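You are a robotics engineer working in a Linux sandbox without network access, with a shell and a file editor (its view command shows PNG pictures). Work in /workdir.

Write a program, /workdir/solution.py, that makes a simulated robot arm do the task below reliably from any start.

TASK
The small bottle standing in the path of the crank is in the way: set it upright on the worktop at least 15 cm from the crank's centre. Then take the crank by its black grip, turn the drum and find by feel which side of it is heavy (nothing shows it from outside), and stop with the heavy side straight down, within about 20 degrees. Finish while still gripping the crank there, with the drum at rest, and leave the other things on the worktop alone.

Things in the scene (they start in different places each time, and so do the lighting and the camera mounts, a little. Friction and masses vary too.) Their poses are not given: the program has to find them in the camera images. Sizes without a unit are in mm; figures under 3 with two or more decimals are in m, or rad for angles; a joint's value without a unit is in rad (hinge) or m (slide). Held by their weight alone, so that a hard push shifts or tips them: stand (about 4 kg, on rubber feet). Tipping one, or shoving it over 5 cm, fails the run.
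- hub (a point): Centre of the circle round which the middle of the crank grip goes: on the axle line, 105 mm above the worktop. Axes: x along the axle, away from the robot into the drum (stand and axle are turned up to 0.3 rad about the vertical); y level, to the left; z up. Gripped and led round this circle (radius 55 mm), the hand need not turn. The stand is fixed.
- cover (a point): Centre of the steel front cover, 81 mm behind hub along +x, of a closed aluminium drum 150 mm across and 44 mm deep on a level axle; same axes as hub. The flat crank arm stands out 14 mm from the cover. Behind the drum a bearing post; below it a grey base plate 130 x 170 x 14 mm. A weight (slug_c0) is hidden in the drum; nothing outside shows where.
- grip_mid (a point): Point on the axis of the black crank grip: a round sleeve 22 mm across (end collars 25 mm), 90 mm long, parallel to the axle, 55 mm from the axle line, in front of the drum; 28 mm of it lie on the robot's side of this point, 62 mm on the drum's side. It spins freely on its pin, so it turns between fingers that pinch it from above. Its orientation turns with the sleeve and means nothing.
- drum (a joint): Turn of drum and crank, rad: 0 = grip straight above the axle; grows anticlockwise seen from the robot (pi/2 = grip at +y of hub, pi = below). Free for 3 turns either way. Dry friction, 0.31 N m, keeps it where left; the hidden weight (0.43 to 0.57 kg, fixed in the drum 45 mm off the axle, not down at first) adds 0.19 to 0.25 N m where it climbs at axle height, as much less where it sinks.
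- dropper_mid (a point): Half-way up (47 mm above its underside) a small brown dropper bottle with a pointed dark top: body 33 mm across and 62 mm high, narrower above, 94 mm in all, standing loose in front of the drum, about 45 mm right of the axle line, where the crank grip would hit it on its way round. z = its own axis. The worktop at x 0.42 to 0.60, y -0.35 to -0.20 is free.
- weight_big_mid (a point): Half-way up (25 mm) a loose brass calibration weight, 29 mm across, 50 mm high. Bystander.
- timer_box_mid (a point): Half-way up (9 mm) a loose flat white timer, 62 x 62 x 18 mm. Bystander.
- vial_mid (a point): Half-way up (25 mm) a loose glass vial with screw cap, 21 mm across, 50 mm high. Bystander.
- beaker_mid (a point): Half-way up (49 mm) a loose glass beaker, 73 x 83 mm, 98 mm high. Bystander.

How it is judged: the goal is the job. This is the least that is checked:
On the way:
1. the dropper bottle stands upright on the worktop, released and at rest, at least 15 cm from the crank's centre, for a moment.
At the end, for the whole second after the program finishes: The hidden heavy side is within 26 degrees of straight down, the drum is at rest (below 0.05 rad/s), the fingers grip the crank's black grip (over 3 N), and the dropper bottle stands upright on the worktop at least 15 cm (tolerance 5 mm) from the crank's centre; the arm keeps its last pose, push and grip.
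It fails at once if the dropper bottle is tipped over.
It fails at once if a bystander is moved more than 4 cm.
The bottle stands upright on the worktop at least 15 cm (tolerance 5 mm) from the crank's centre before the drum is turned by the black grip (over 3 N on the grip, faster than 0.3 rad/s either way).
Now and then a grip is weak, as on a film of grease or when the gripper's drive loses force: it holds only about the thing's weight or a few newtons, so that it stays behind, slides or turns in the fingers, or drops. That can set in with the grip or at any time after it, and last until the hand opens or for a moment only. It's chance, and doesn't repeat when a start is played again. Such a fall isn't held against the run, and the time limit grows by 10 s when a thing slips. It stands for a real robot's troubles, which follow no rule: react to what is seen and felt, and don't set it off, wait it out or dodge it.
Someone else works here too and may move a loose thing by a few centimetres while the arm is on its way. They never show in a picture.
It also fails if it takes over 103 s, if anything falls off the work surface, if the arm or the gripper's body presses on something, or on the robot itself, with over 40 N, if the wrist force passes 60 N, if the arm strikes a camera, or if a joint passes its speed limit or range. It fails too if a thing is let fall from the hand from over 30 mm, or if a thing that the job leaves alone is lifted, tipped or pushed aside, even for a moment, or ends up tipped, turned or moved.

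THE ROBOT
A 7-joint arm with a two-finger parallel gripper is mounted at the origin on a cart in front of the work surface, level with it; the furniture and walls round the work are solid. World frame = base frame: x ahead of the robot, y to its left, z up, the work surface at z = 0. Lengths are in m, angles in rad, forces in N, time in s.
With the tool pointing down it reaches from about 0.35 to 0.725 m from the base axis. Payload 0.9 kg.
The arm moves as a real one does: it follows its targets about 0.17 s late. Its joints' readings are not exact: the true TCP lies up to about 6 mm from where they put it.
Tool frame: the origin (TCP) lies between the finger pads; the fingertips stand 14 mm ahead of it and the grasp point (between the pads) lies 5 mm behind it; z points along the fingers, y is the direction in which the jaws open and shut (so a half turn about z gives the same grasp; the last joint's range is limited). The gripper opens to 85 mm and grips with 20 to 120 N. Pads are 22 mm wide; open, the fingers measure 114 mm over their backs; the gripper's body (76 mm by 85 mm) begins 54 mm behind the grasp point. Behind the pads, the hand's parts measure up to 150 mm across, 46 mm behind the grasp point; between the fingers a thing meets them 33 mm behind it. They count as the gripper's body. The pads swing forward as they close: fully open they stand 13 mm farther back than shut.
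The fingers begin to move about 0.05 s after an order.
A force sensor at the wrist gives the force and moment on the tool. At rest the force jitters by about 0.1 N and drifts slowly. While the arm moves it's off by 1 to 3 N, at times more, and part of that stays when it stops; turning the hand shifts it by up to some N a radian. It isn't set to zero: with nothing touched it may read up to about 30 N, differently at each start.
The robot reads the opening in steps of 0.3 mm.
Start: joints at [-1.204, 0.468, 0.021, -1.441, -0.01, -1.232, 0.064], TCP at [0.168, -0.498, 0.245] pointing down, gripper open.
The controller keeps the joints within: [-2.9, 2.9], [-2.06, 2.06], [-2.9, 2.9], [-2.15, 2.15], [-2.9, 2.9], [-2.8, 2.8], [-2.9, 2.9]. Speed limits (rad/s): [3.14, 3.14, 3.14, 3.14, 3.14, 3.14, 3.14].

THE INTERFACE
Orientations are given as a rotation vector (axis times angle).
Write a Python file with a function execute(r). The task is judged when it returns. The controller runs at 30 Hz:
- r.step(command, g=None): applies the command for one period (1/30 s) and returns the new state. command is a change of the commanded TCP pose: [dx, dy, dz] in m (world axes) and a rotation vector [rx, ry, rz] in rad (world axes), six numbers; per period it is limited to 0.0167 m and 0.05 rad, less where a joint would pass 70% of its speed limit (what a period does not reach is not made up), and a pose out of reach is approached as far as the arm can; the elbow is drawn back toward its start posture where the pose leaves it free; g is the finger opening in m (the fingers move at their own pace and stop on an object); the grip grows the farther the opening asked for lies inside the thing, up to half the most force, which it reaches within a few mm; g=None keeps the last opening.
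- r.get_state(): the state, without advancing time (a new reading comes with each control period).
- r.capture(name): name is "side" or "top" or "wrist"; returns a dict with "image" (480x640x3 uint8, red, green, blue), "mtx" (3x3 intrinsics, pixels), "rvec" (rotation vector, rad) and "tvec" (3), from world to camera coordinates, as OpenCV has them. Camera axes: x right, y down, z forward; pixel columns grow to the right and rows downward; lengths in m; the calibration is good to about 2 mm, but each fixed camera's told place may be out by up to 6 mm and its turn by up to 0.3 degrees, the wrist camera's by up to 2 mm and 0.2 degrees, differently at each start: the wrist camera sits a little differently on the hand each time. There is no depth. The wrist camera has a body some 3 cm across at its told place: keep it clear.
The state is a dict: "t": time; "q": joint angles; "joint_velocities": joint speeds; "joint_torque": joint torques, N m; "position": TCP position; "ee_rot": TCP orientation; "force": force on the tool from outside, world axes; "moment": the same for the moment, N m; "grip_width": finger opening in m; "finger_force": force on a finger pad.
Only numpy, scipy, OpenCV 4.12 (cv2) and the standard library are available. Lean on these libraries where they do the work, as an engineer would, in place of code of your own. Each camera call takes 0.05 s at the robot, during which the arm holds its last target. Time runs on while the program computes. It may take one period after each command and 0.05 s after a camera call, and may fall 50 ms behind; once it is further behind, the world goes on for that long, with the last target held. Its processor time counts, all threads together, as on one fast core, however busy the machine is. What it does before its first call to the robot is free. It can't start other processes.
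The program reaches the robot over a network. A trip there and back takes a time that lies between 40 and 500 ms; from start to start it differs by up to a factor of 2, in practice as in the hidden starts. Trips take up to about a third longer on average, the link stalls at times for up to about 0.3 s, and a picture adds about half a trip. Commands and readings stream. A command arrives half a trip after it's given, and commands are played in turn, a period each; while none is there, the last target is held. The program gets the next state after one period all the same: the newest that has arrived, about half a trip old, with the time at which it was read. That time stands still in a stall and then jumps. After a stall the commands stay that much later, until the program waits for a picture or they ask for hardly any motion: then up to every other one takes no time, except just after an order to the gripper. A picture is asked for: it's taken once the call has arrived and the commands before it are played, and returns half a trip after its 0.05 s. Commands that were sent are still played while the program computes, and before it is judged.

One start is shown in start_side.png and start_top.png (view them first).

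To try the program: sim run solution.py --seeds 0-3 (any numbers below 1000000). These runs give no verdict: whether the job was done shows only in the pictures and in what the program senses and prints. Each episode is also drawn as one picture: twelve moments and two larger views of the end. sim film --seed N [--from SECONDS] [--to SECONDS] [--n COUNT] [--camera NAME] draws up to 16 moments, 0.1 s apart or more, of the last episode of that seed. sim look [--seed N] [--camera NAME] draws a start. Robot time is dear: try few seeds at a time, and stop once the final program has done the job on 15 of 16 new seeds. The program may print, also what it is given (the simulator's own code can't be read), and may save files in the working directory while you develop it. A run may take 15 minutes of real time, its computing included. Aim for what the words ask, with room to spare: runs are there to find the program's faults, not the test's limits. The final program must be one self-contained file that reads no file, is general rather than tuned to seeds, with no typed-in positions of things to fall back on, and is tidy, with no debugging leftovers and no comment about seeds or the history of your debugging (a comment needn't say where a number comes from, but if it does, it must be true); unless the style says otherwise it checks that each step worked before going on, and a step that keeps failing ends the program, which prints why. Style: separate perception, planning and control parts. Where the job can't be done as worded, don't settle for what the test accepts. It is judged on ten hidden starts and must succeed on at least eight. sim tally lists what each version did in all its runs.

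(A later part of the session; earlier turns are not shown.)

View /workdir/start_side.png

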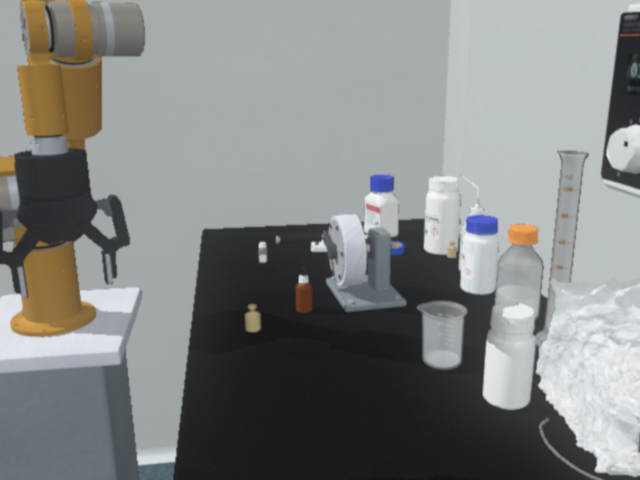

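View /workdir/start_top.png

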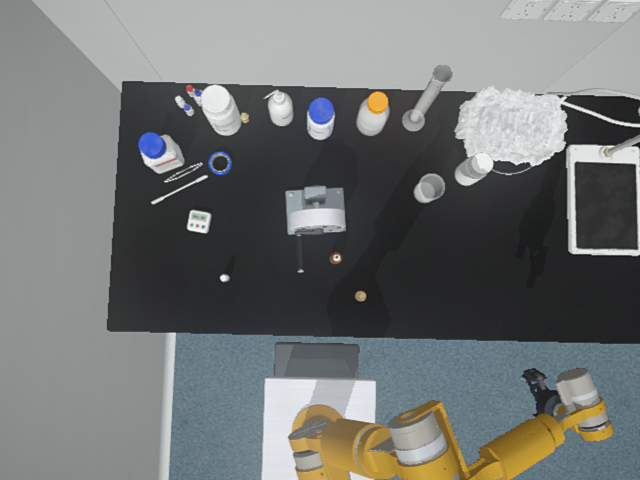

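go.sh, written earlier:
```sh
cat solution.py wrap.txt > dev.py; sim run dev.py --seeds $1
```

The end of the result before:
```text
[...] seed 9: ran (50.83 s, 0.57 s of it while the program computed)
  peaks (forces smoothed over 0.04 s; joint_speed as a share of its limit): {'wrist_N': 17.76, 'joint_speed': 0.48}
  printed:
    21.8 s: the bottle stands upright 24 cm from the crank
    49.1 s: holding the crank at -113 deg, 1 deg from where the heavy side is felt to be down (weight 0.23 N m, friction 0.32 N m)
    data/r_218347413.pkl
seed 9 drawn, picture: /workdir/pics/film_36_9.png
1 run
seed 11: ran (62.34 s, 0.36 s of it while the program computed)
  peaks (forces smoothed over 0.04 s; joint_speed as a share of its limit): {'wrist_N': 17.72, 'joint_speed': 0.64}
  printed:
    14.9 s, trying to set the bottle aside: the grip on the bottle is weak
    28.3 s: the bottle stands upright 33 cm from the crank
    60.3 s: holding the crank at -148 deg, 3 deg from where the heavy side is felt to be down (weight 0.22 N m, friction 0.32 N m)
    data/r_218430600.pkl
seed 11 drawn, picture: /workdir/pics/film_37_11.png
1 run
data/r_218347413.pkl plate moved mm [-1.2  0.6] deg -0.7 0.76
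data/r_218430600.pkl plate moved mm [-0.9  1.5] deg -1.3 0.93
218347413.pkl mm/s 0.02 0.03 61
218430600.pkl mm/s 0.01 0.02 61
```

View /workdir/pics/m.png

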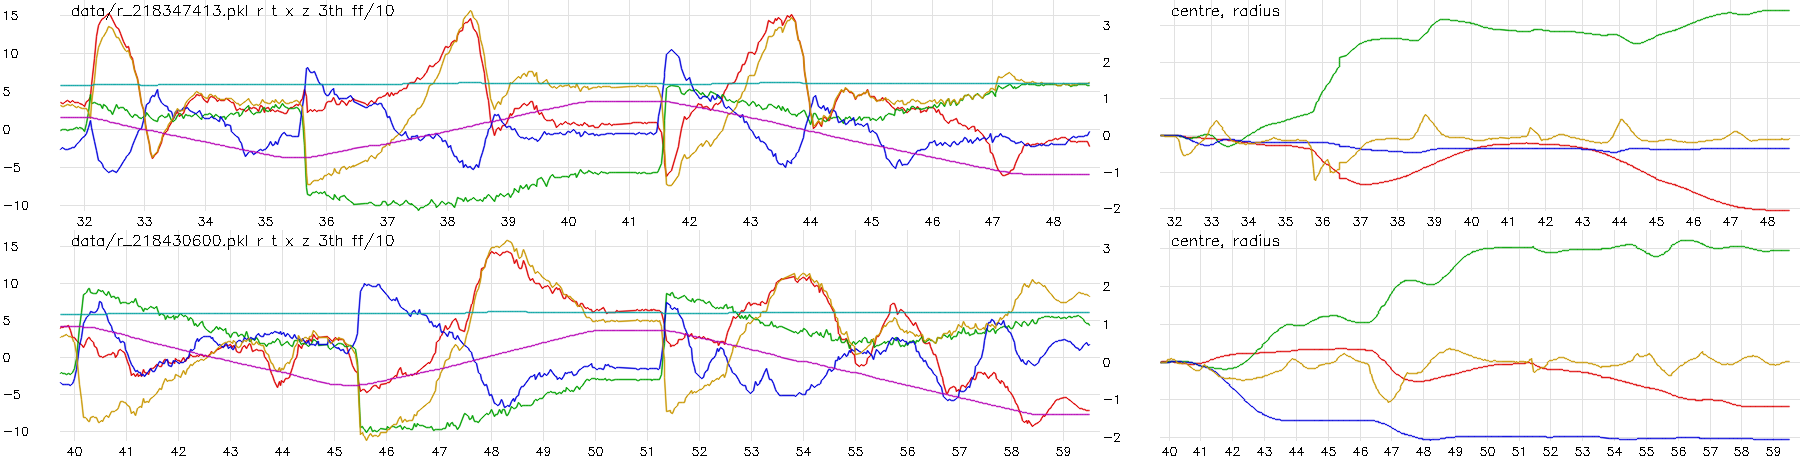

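```bash
cd /workdir; sim run solution.py --seeds 100-107 | grep -v "printed" | cut -c1-170
```

```text
seed 100: ran (48.05 s, 0.17 s of it while the program computed)
  peaks (forces smoothed over 0.04 s; joint_speed as a share of its limit): {'wrist_N': 26.14, 'joint_speed': 0.64}
    20.6 s: the bottle stands upright 34 cm from the crank
    46.7 s: holding the crank at -53 deg, 0 deg from where the heavy side is felt to be down (weight 0.24 N m, friction 0.32 N m)
seed 101: ran (47.83 s, 0.23 s of it while the program computed)
  peaks (forces smoothed over 0.04 s; joint_speed as a share of its limit): {'wrist_N': 20.29, 'joint_speed': 0.48}
    20.4 s: the bottle stands upright 26 cm from the crank
    46.5 s: holding the crank at -59 deg, 0 deg from where the heavy side is felt to be down (weight 0.23 N m, friction 0.32 N m)
seed 102: ran (49.14 s, 0.24 s of it while the program computed)
  peaks (forces smoothed over 0.04 s; joint_speed as a share of its limit): {'wrist_N': 21.67, 'joint_speed': 0.5}
    20.4 s: the bottle stands upright 33 cm from the crank
    47.8 s: holding the crank at -66 deg, 1 deg from where the heavy side is felt to be down (weight 0.20 N m, friction 0.33 N m)
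seed 103: ran (49.51 s, 0.32 s of it while the program computed)
  peaks (forces smoothed over 0.04 s; joint_speed as a share of its limit): {'wrist_N': 22.83, 'joint_speed': 0.32}
    20.2 s: the bottle stands upright 23 cm from the crank
    48.1 s: holding the crank at -115 deg, 1 deg from where the heavy side is felt to be down (weight 0.22 N m, friction 0.33 N m)
seed 104: ran (48.43 s, 0.18 s of it while the program computed)
  peaks (forces smoothed over 0.04 s; joint_speed as a share of its limit): {'wrist_N': 13.72, 'joint_speed': 0.66}
    22.3 s: the bottle stands upright 36 cm from the crank
    47.1 s: holding the crank at 156 deg, 0 deg from where the heavy side is felt to be down (weight 0.20 N m, friction 0.32 N m)
seed 105: ran (52.13 s, 0.22 s of it while the program computed)
  peaks (forces smoothed over 0.04 s; joint_speed as a share of its limit): {'wrist_N': 19.46, 'joint_speed': 0.66}
    23.8 s: the bottle stands upright 39 cm from the crank
    50.8 s: holding the crank at -77 deg, 1 deg from where the heavy side is felt to be down (weight 0.22 N m, friction 0.32 N m)
seed 106: ran (45.03 s, 0.28 s of it while the program computed)
  peaks (forces smoothed over 0.04 s; joint_speed as a share of its limit): {'wrist_N': 19.27, 'joint_speed': 0.46}
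    20.1 s: the bottle stands upright 22 cm from the crank
    43.7 s: holding the crank at -18 deg, 2 deg from where the heavy side is felt to be down (weight 0.23 N m, friction 0.32 N m)
seed 107: ran (46.17 s, 0.26 s of it while the program computed)
  peaks (forces smoothed over 0.04 s; joint_speed as a share of its limit): {'wrist_N': 21.98, 'joint_speed': 0.54}
    20.6 s: the bottle stands upright 28 cm from the crank
    44.8 s: holding the crank at 156 deg, 2 deg from where the heavy side is felt to be down (weight 0.23 N m, friction 0.34 N m)
seed 100 drawn, picture: /workdir/pics/film_45_100.png
seed 101 drawn, picture: /workdir/pics/film_45_101.png
seed 102 drawn, picture: /workdir/pics/film_45_102.png
seed 103 drawn, picture: /workdir/pics/film_45_103.png
seed 104 drawn, picture: /workdir/pics/film_45_104.png
seed 105 drawn, picture: /workdir/pics/film_45_105.png
seed 106 drawn, picture: /workdir/pics/film_45_106.png
seed 107 drawn, picture: /workdir/pics/film_45_107.png
8 run
```

View /workdir/pics/film_45_107.png

View /workdir/pics/film_45_100.png

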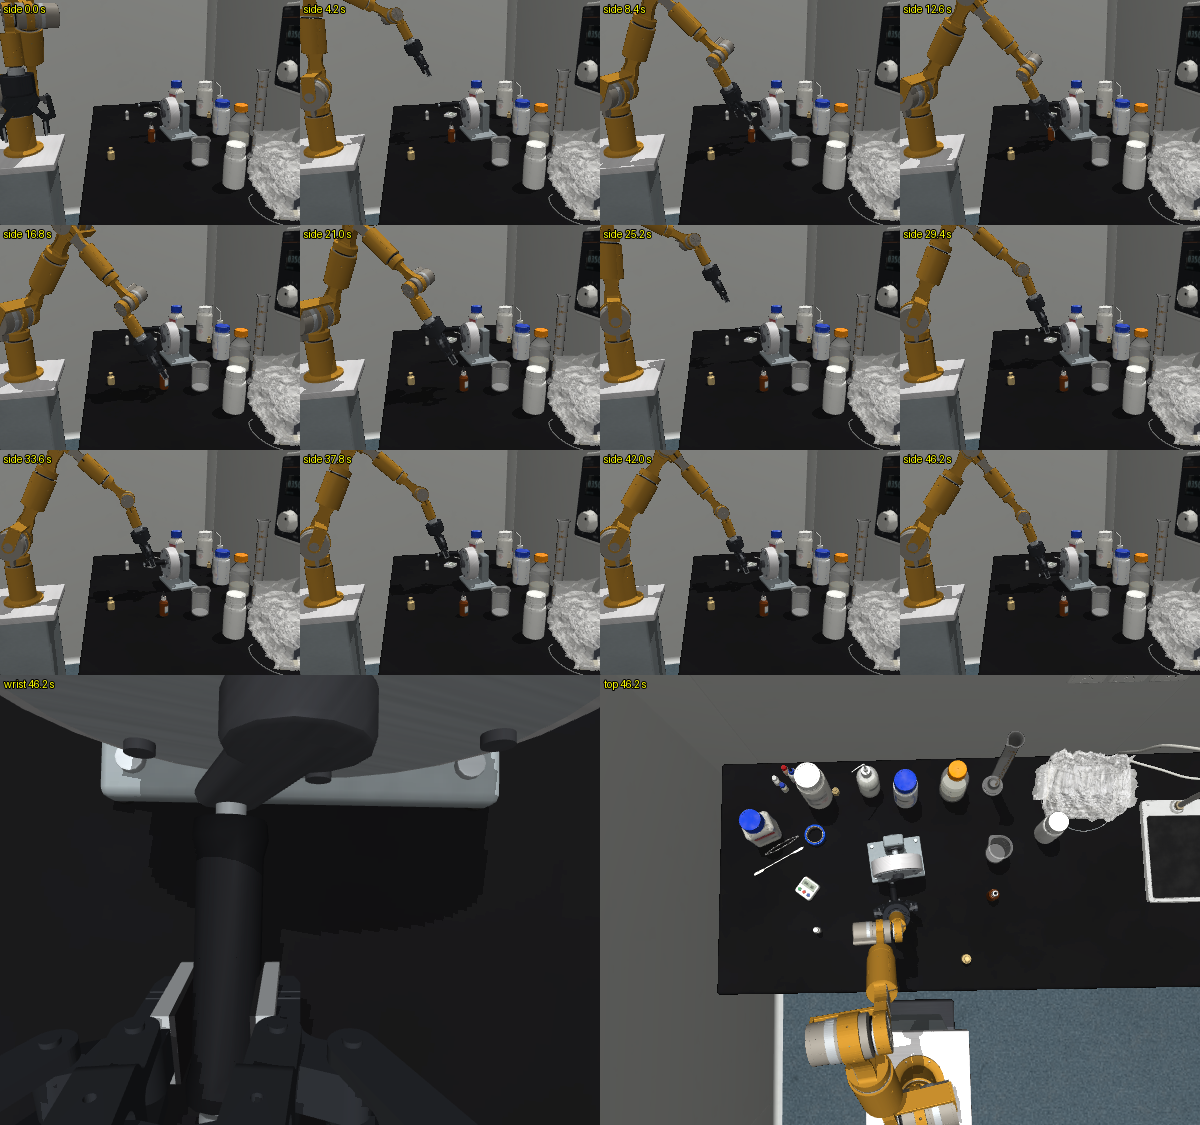

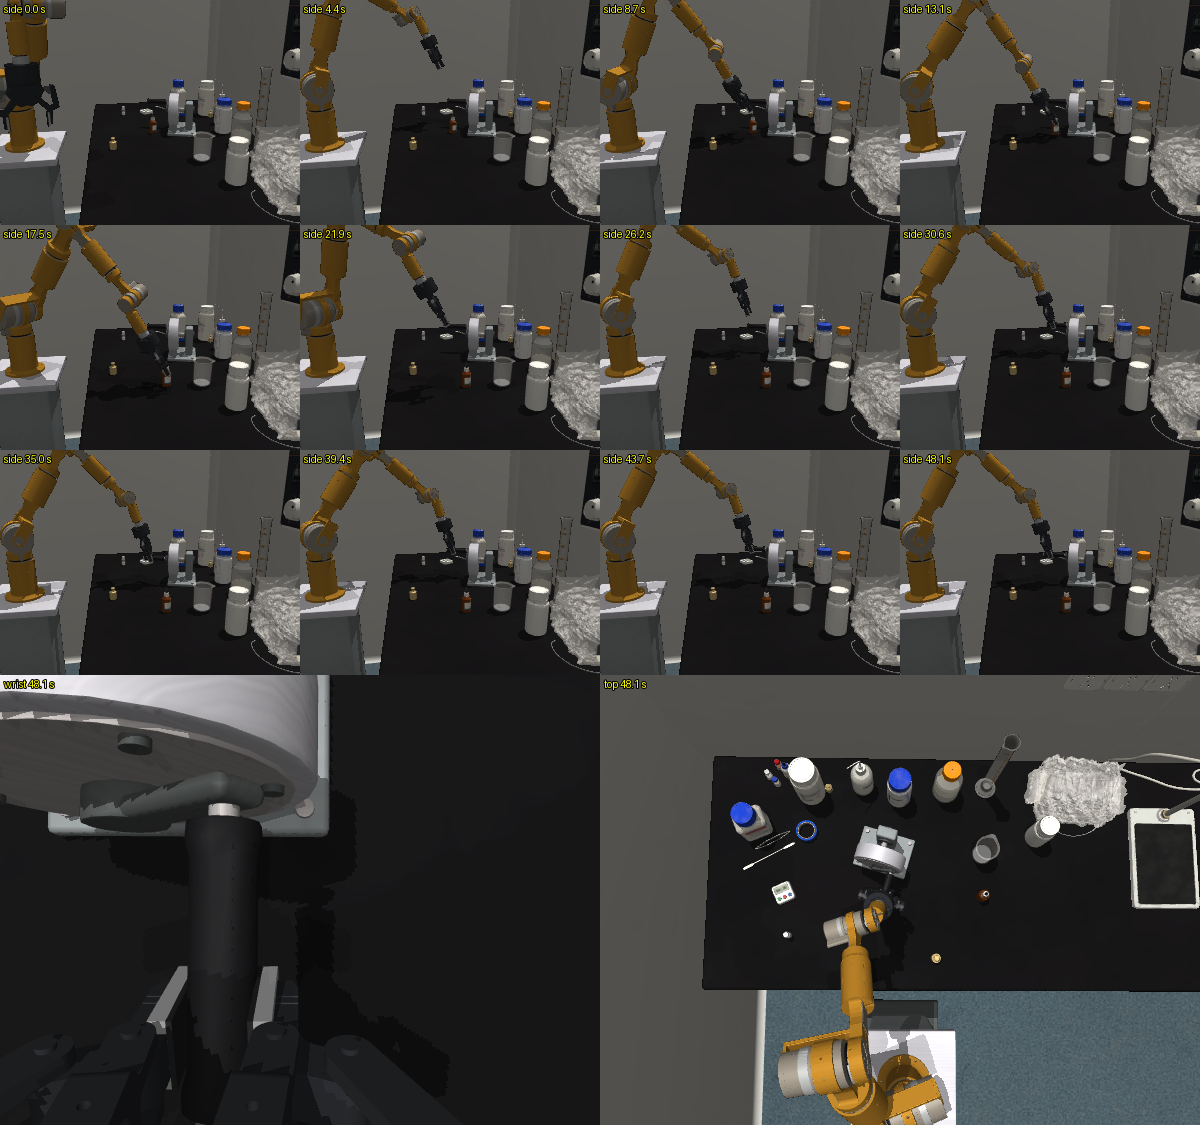

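```bash
cd /workdir; sim run solution.py --seeds 108-115 | grep -v "printed" | cut -c1-170; sim tally solution.py
```

```text
seed 108: ran (54.14 s, 0.28 s of it while the program computed)
  peaks (forces smoothed over 0.04 s; joint_speed as a share of its limit): {'wrist_N': 21.39, 'joint_speed': 0.65}
    23.5 s: the bottle stands upright 33 cm from the crank
    52.8 s: holding the crank at -149 deg, 2 deg from where the heavy side is felt to be down (weight 0.24 N m, friction 0.33 N m)
seed 109: ran (50.58 s, 0.21 s of it while the program computed)
  peaks (forces smoothed over 0.04 s; joint_speed as a share of its limit): {'wrist_N': 18.78, 'joint_speed': 0.66}
    24.9 s: the bottle stands upright 37 cm from the crank
    49.2 s: holding the crank at 117 deg, 1 deg from where the heavy side is felt to be down (weight 0.26 N m, friction 0.32 N m)
seed 110: ran (48.43 s, 0.19 s of it while the program computed)
  peaks (forces smoothed over 0.04 s; joint_speed as a share of its limit): {'wrist_N': 19.55, 'joint_speed': 0.57}
    20.3 s: the bottle stands upright 30 cm from the crank
    47.1 s: holding the crank at -114 deg, 1 deg from where the heavy side is felt to be down (weight 0.23 N m, friction 0.32 N m)
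seed 111: ran (44.93 s, 0.25 s of it while the program computed)
  peaks (forces smoothed over 0.04 s; joint_speed as a share of its limit): {'wrist_N': 20.38, 'joint_speed': 0.34}
    18.8 s: the bottle stands upright 23 cm from the crank
    43.6 s: holding the crank at -51 deg, 0 deg from where the heavy side is felt to be down (weight 0.22 N m, friction 0.32 N m)
seed 112: ran (57.76 s, 0.38 s of it while the program computed)
  peaks (forces smoothed over 0.04 s; joint_speed as a share of its limit): {'wrist_N': 19.1, 'joint_speed': 0.6}
    16.5 s, trying to set the bottle aside: the bottle slipped as it was lifted
    29.1 s: the bottle stands upright 39 cm from the crank
    56.4 s: holding the crank at -178 deg, 3 deg from where the heavy side is felt to be down (weight 0.20 N m, friction 0.32 N m)
seed 113: ran (46.58 s, 0.29 s of it while the program computed)
  peaks (forces smoothed over 0.04 s; joint_speed as a share of its limit): {'wrist_N': 18.82, 'joint_speed': 0.38}
    20.6 s: the bottle stands upright 23 cm from the crank
    45.2 s: holding the crank at -179 deg, 3 deg from where the heavy side is felt to be down (weight 0.23 N m, friction 0.32 N m)
seed 114: ran (48.67 s, 0.3 s of it while the program computed)
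  peaks (forces smoothed over 0.04 s; joint_speed as a share of its limit): {'wrist_N': 11.6, 'joint_speed': 0.41}
    20.9 s: the bottle stands upright 27 cm from the crank
    47.3 s: holding the crank at -28 deg, 3 deg from where the heavy side is felt to be down (weight 0.20 N m, friction 0.32 N m)
seed 115: ran (50.04 s, 0.28 s of it while the program computed)
  peaks (forces smoothed over 0.04 s; joint_speed as a share of its limit): {'wrist_N': 19.49, 'joint_speed': 0.56}
    21.1 s: the bottle stands upright 30 cm from the crank
    48.6 s: holding the crank at -113 deg, 1 deg from where the heavy side is felt to be down (weight 0.21 N m, friction 0.32 N m)
seed 108 drawn, picture: /workdir/pics/film_53_108.png
seed 109 drawn, picture: /workdir/pics/film_53_109.png
seed 110 drawn, picture: /workdir/pics/film_53_110.png
seed 111 drawn, picture: /workdir/pics/film_53_111.png
seed 112 drawn, picture: /workdir/pics/film_53_112.png
seed 113 drawn, picture: /workdir/pics/film_53_113.png
seed 114 drawn, picture: /workdir/pics/film_53_114.png
seed 115 drawn, picture: /workdir/pics/film_53_115.png
8 run
versions 1-4: 6 runs
version 5, dev.py: 3 runs, on seeds 0-2; peak wrist force 60 N, highest fall 4 mm, largest shift of a thing to be left alone 7 mm
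version 6, dev.py: 4 runs, on seeds 0-3; peak wrist force 36 N, highest fall 0 mm, largest shift of a thing to be left alone 0 mm
version 7, dev.py: 4 runs, on seeds 2-5; peak wrist force 29 N, highest fall 0 mm, largest shift of a thing to be left alone 0 mm
version 8, dev.py: 2 runs, on seeds 2-3; peak wrist force 32 N, highest fall 0 mm, largest shift of a thing to be left alone 0 mm
version 9, dev.py: 12 runs, on seeds 2-13; peak wrist force 20 N, highest fall 0 mm, largest shift of a thing to be left alone 0 mm
version 10, devA.py: 1 runs, on seeds 1; peak wrist force 12 N, highest fall 0 mm, largest shift of a thing to be left alone 0 mm
version 11, devB.py: 1 runs, on seeds 3; peak wrist force 20 N, highest fall 0 mm, largest shift of a thing to be left alone 0 mm
version 12, devC.py: 1 runs, on seeds 2; peak wrist force 15 N, highest fall 0 mm, largest shift of a thing to be left alone 0 mm
version 13, devD.py: 1 runs, on seeds 11; peak wrist force 18 N, highest fall 0 mm, largest shift of a thing to be left alone 0 mm
version 14, devA.py: 1 runs, on seeds 9; peak wrist force 18 N, highest fall 0 mm, largest shift of a thing to be left alone 0 mm
version 15, devB.py: 1 runs, on seeds 11; peak wrist force 18 N, highest fall 0 mm, largest shift of a thing to be left alone 0 mm
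version 16, solution.py as it stands: 16 runs, on seeds 100-115; peak wrist force 26 N, highest fall 0 mm, largest shift of a thing to be left alone 0 mm
```

View /workdir/pics/film_53_112.png

View /workdir/pics/film_53_113.png

```bash
cd /workdir; grep -n "print(\|open(\|seed\|global" solution.py; wc -l solution.py; mkdir -p dev && mv an*.py cal.py dev*.py probe*.py part_*.py kin.py off.py reg.py moved.py multi.py show.py plt.py *.txt go.sh looks data dev/ ; rm -rf __pycache__; ls
```

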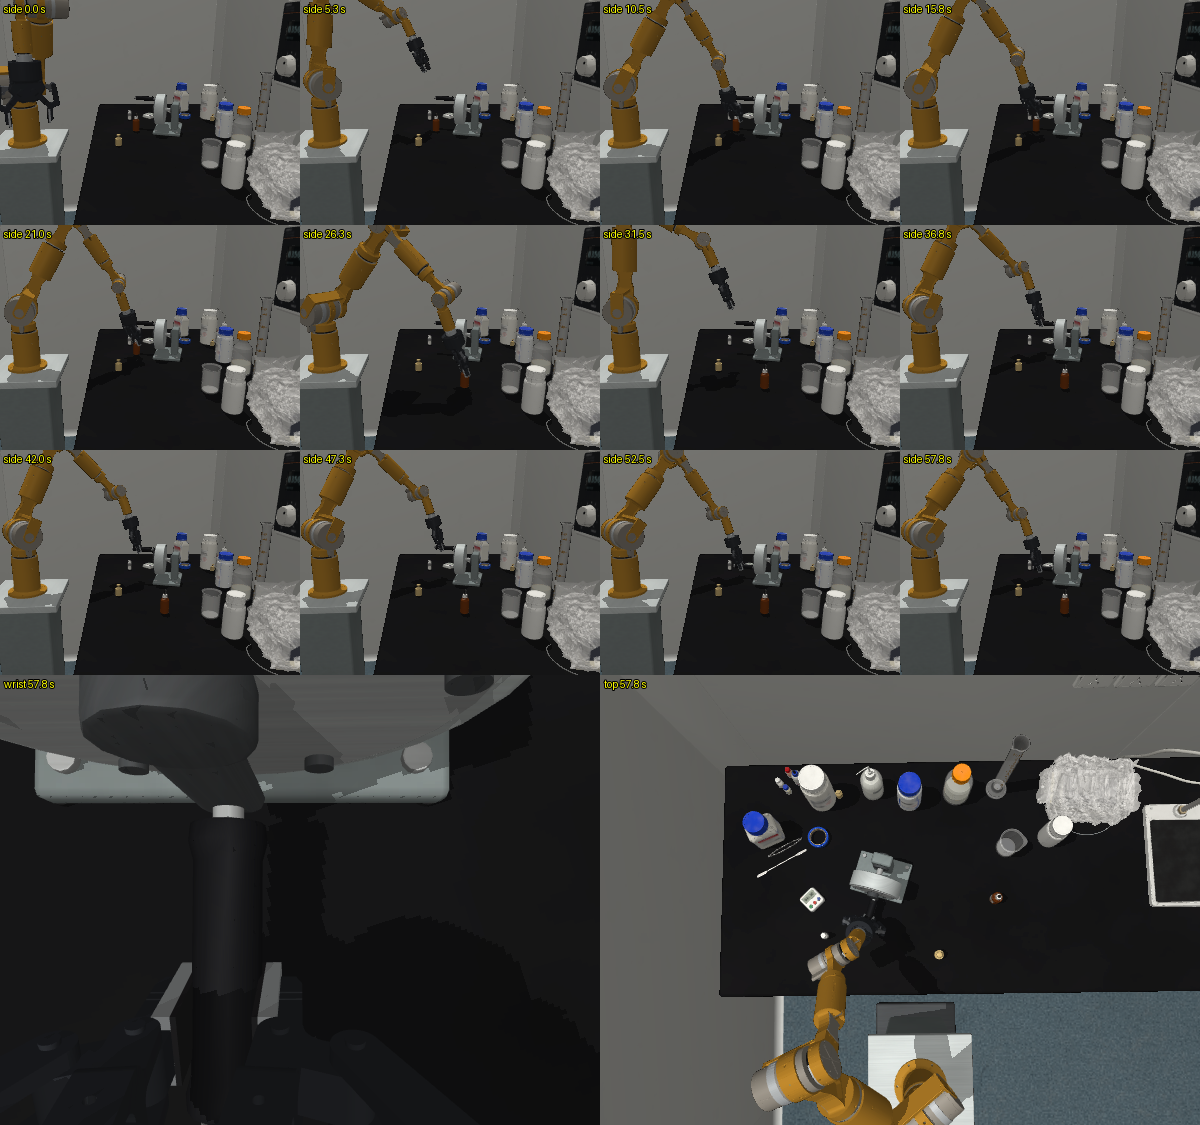

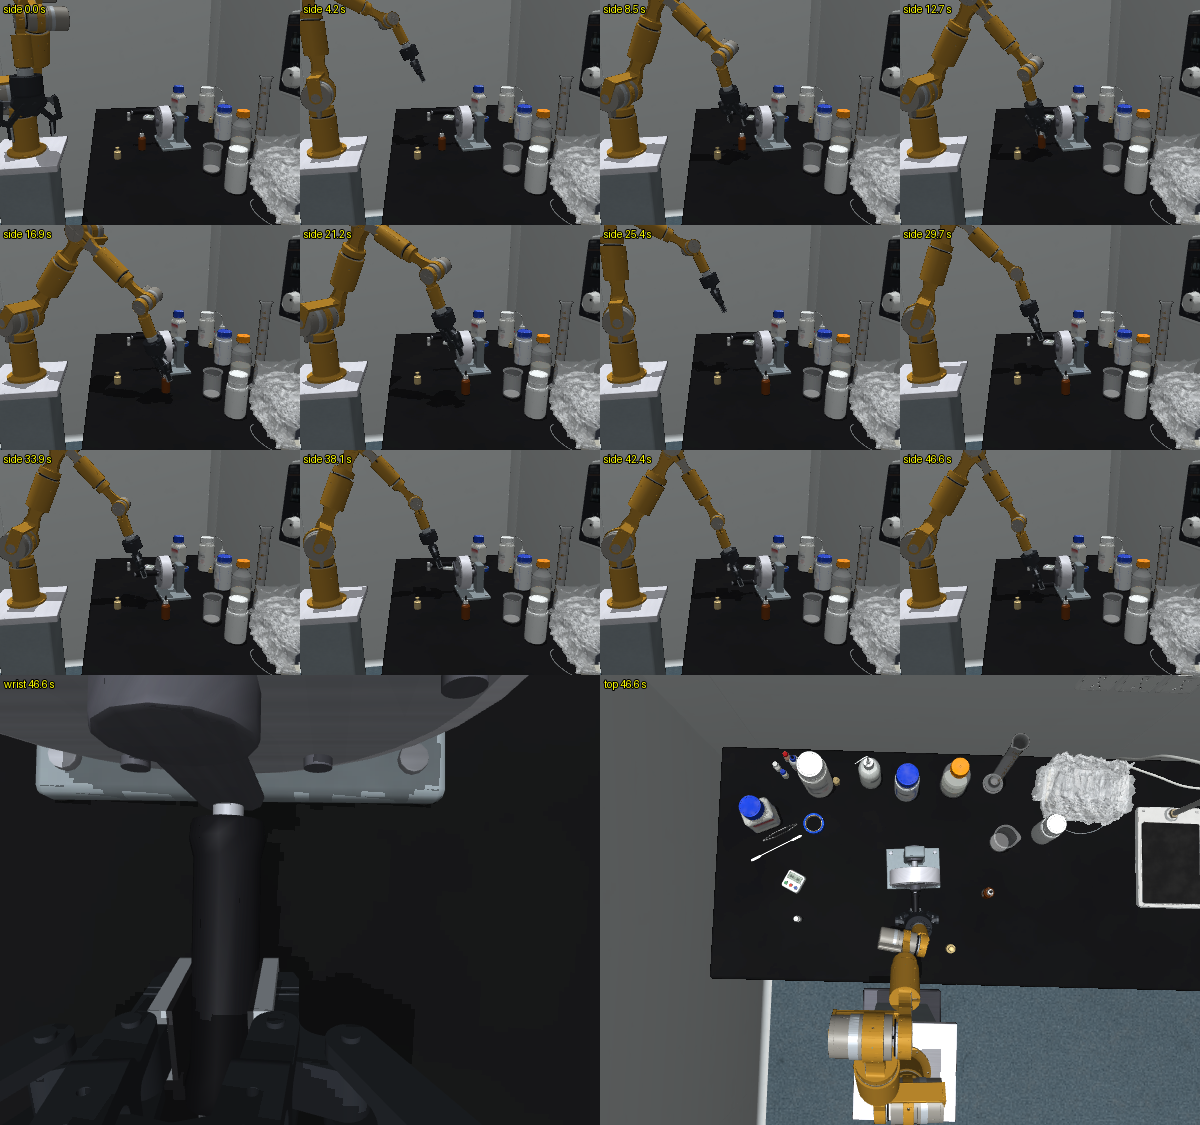

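```text
819:                print(f"{self.arm.state['t']:.1f} s, trying to {name}: {failure}")
877:        print(f"{arm.state['t']:.1f} s: the bottle stands upright "
970:        print(f"{self.arm.state['t']:.1f} s: holding the crank at "
980:        print(f"Stopped: {failure}")
980 solution.py
dev
pics
solution.py
start_side.png
start_top.png
```

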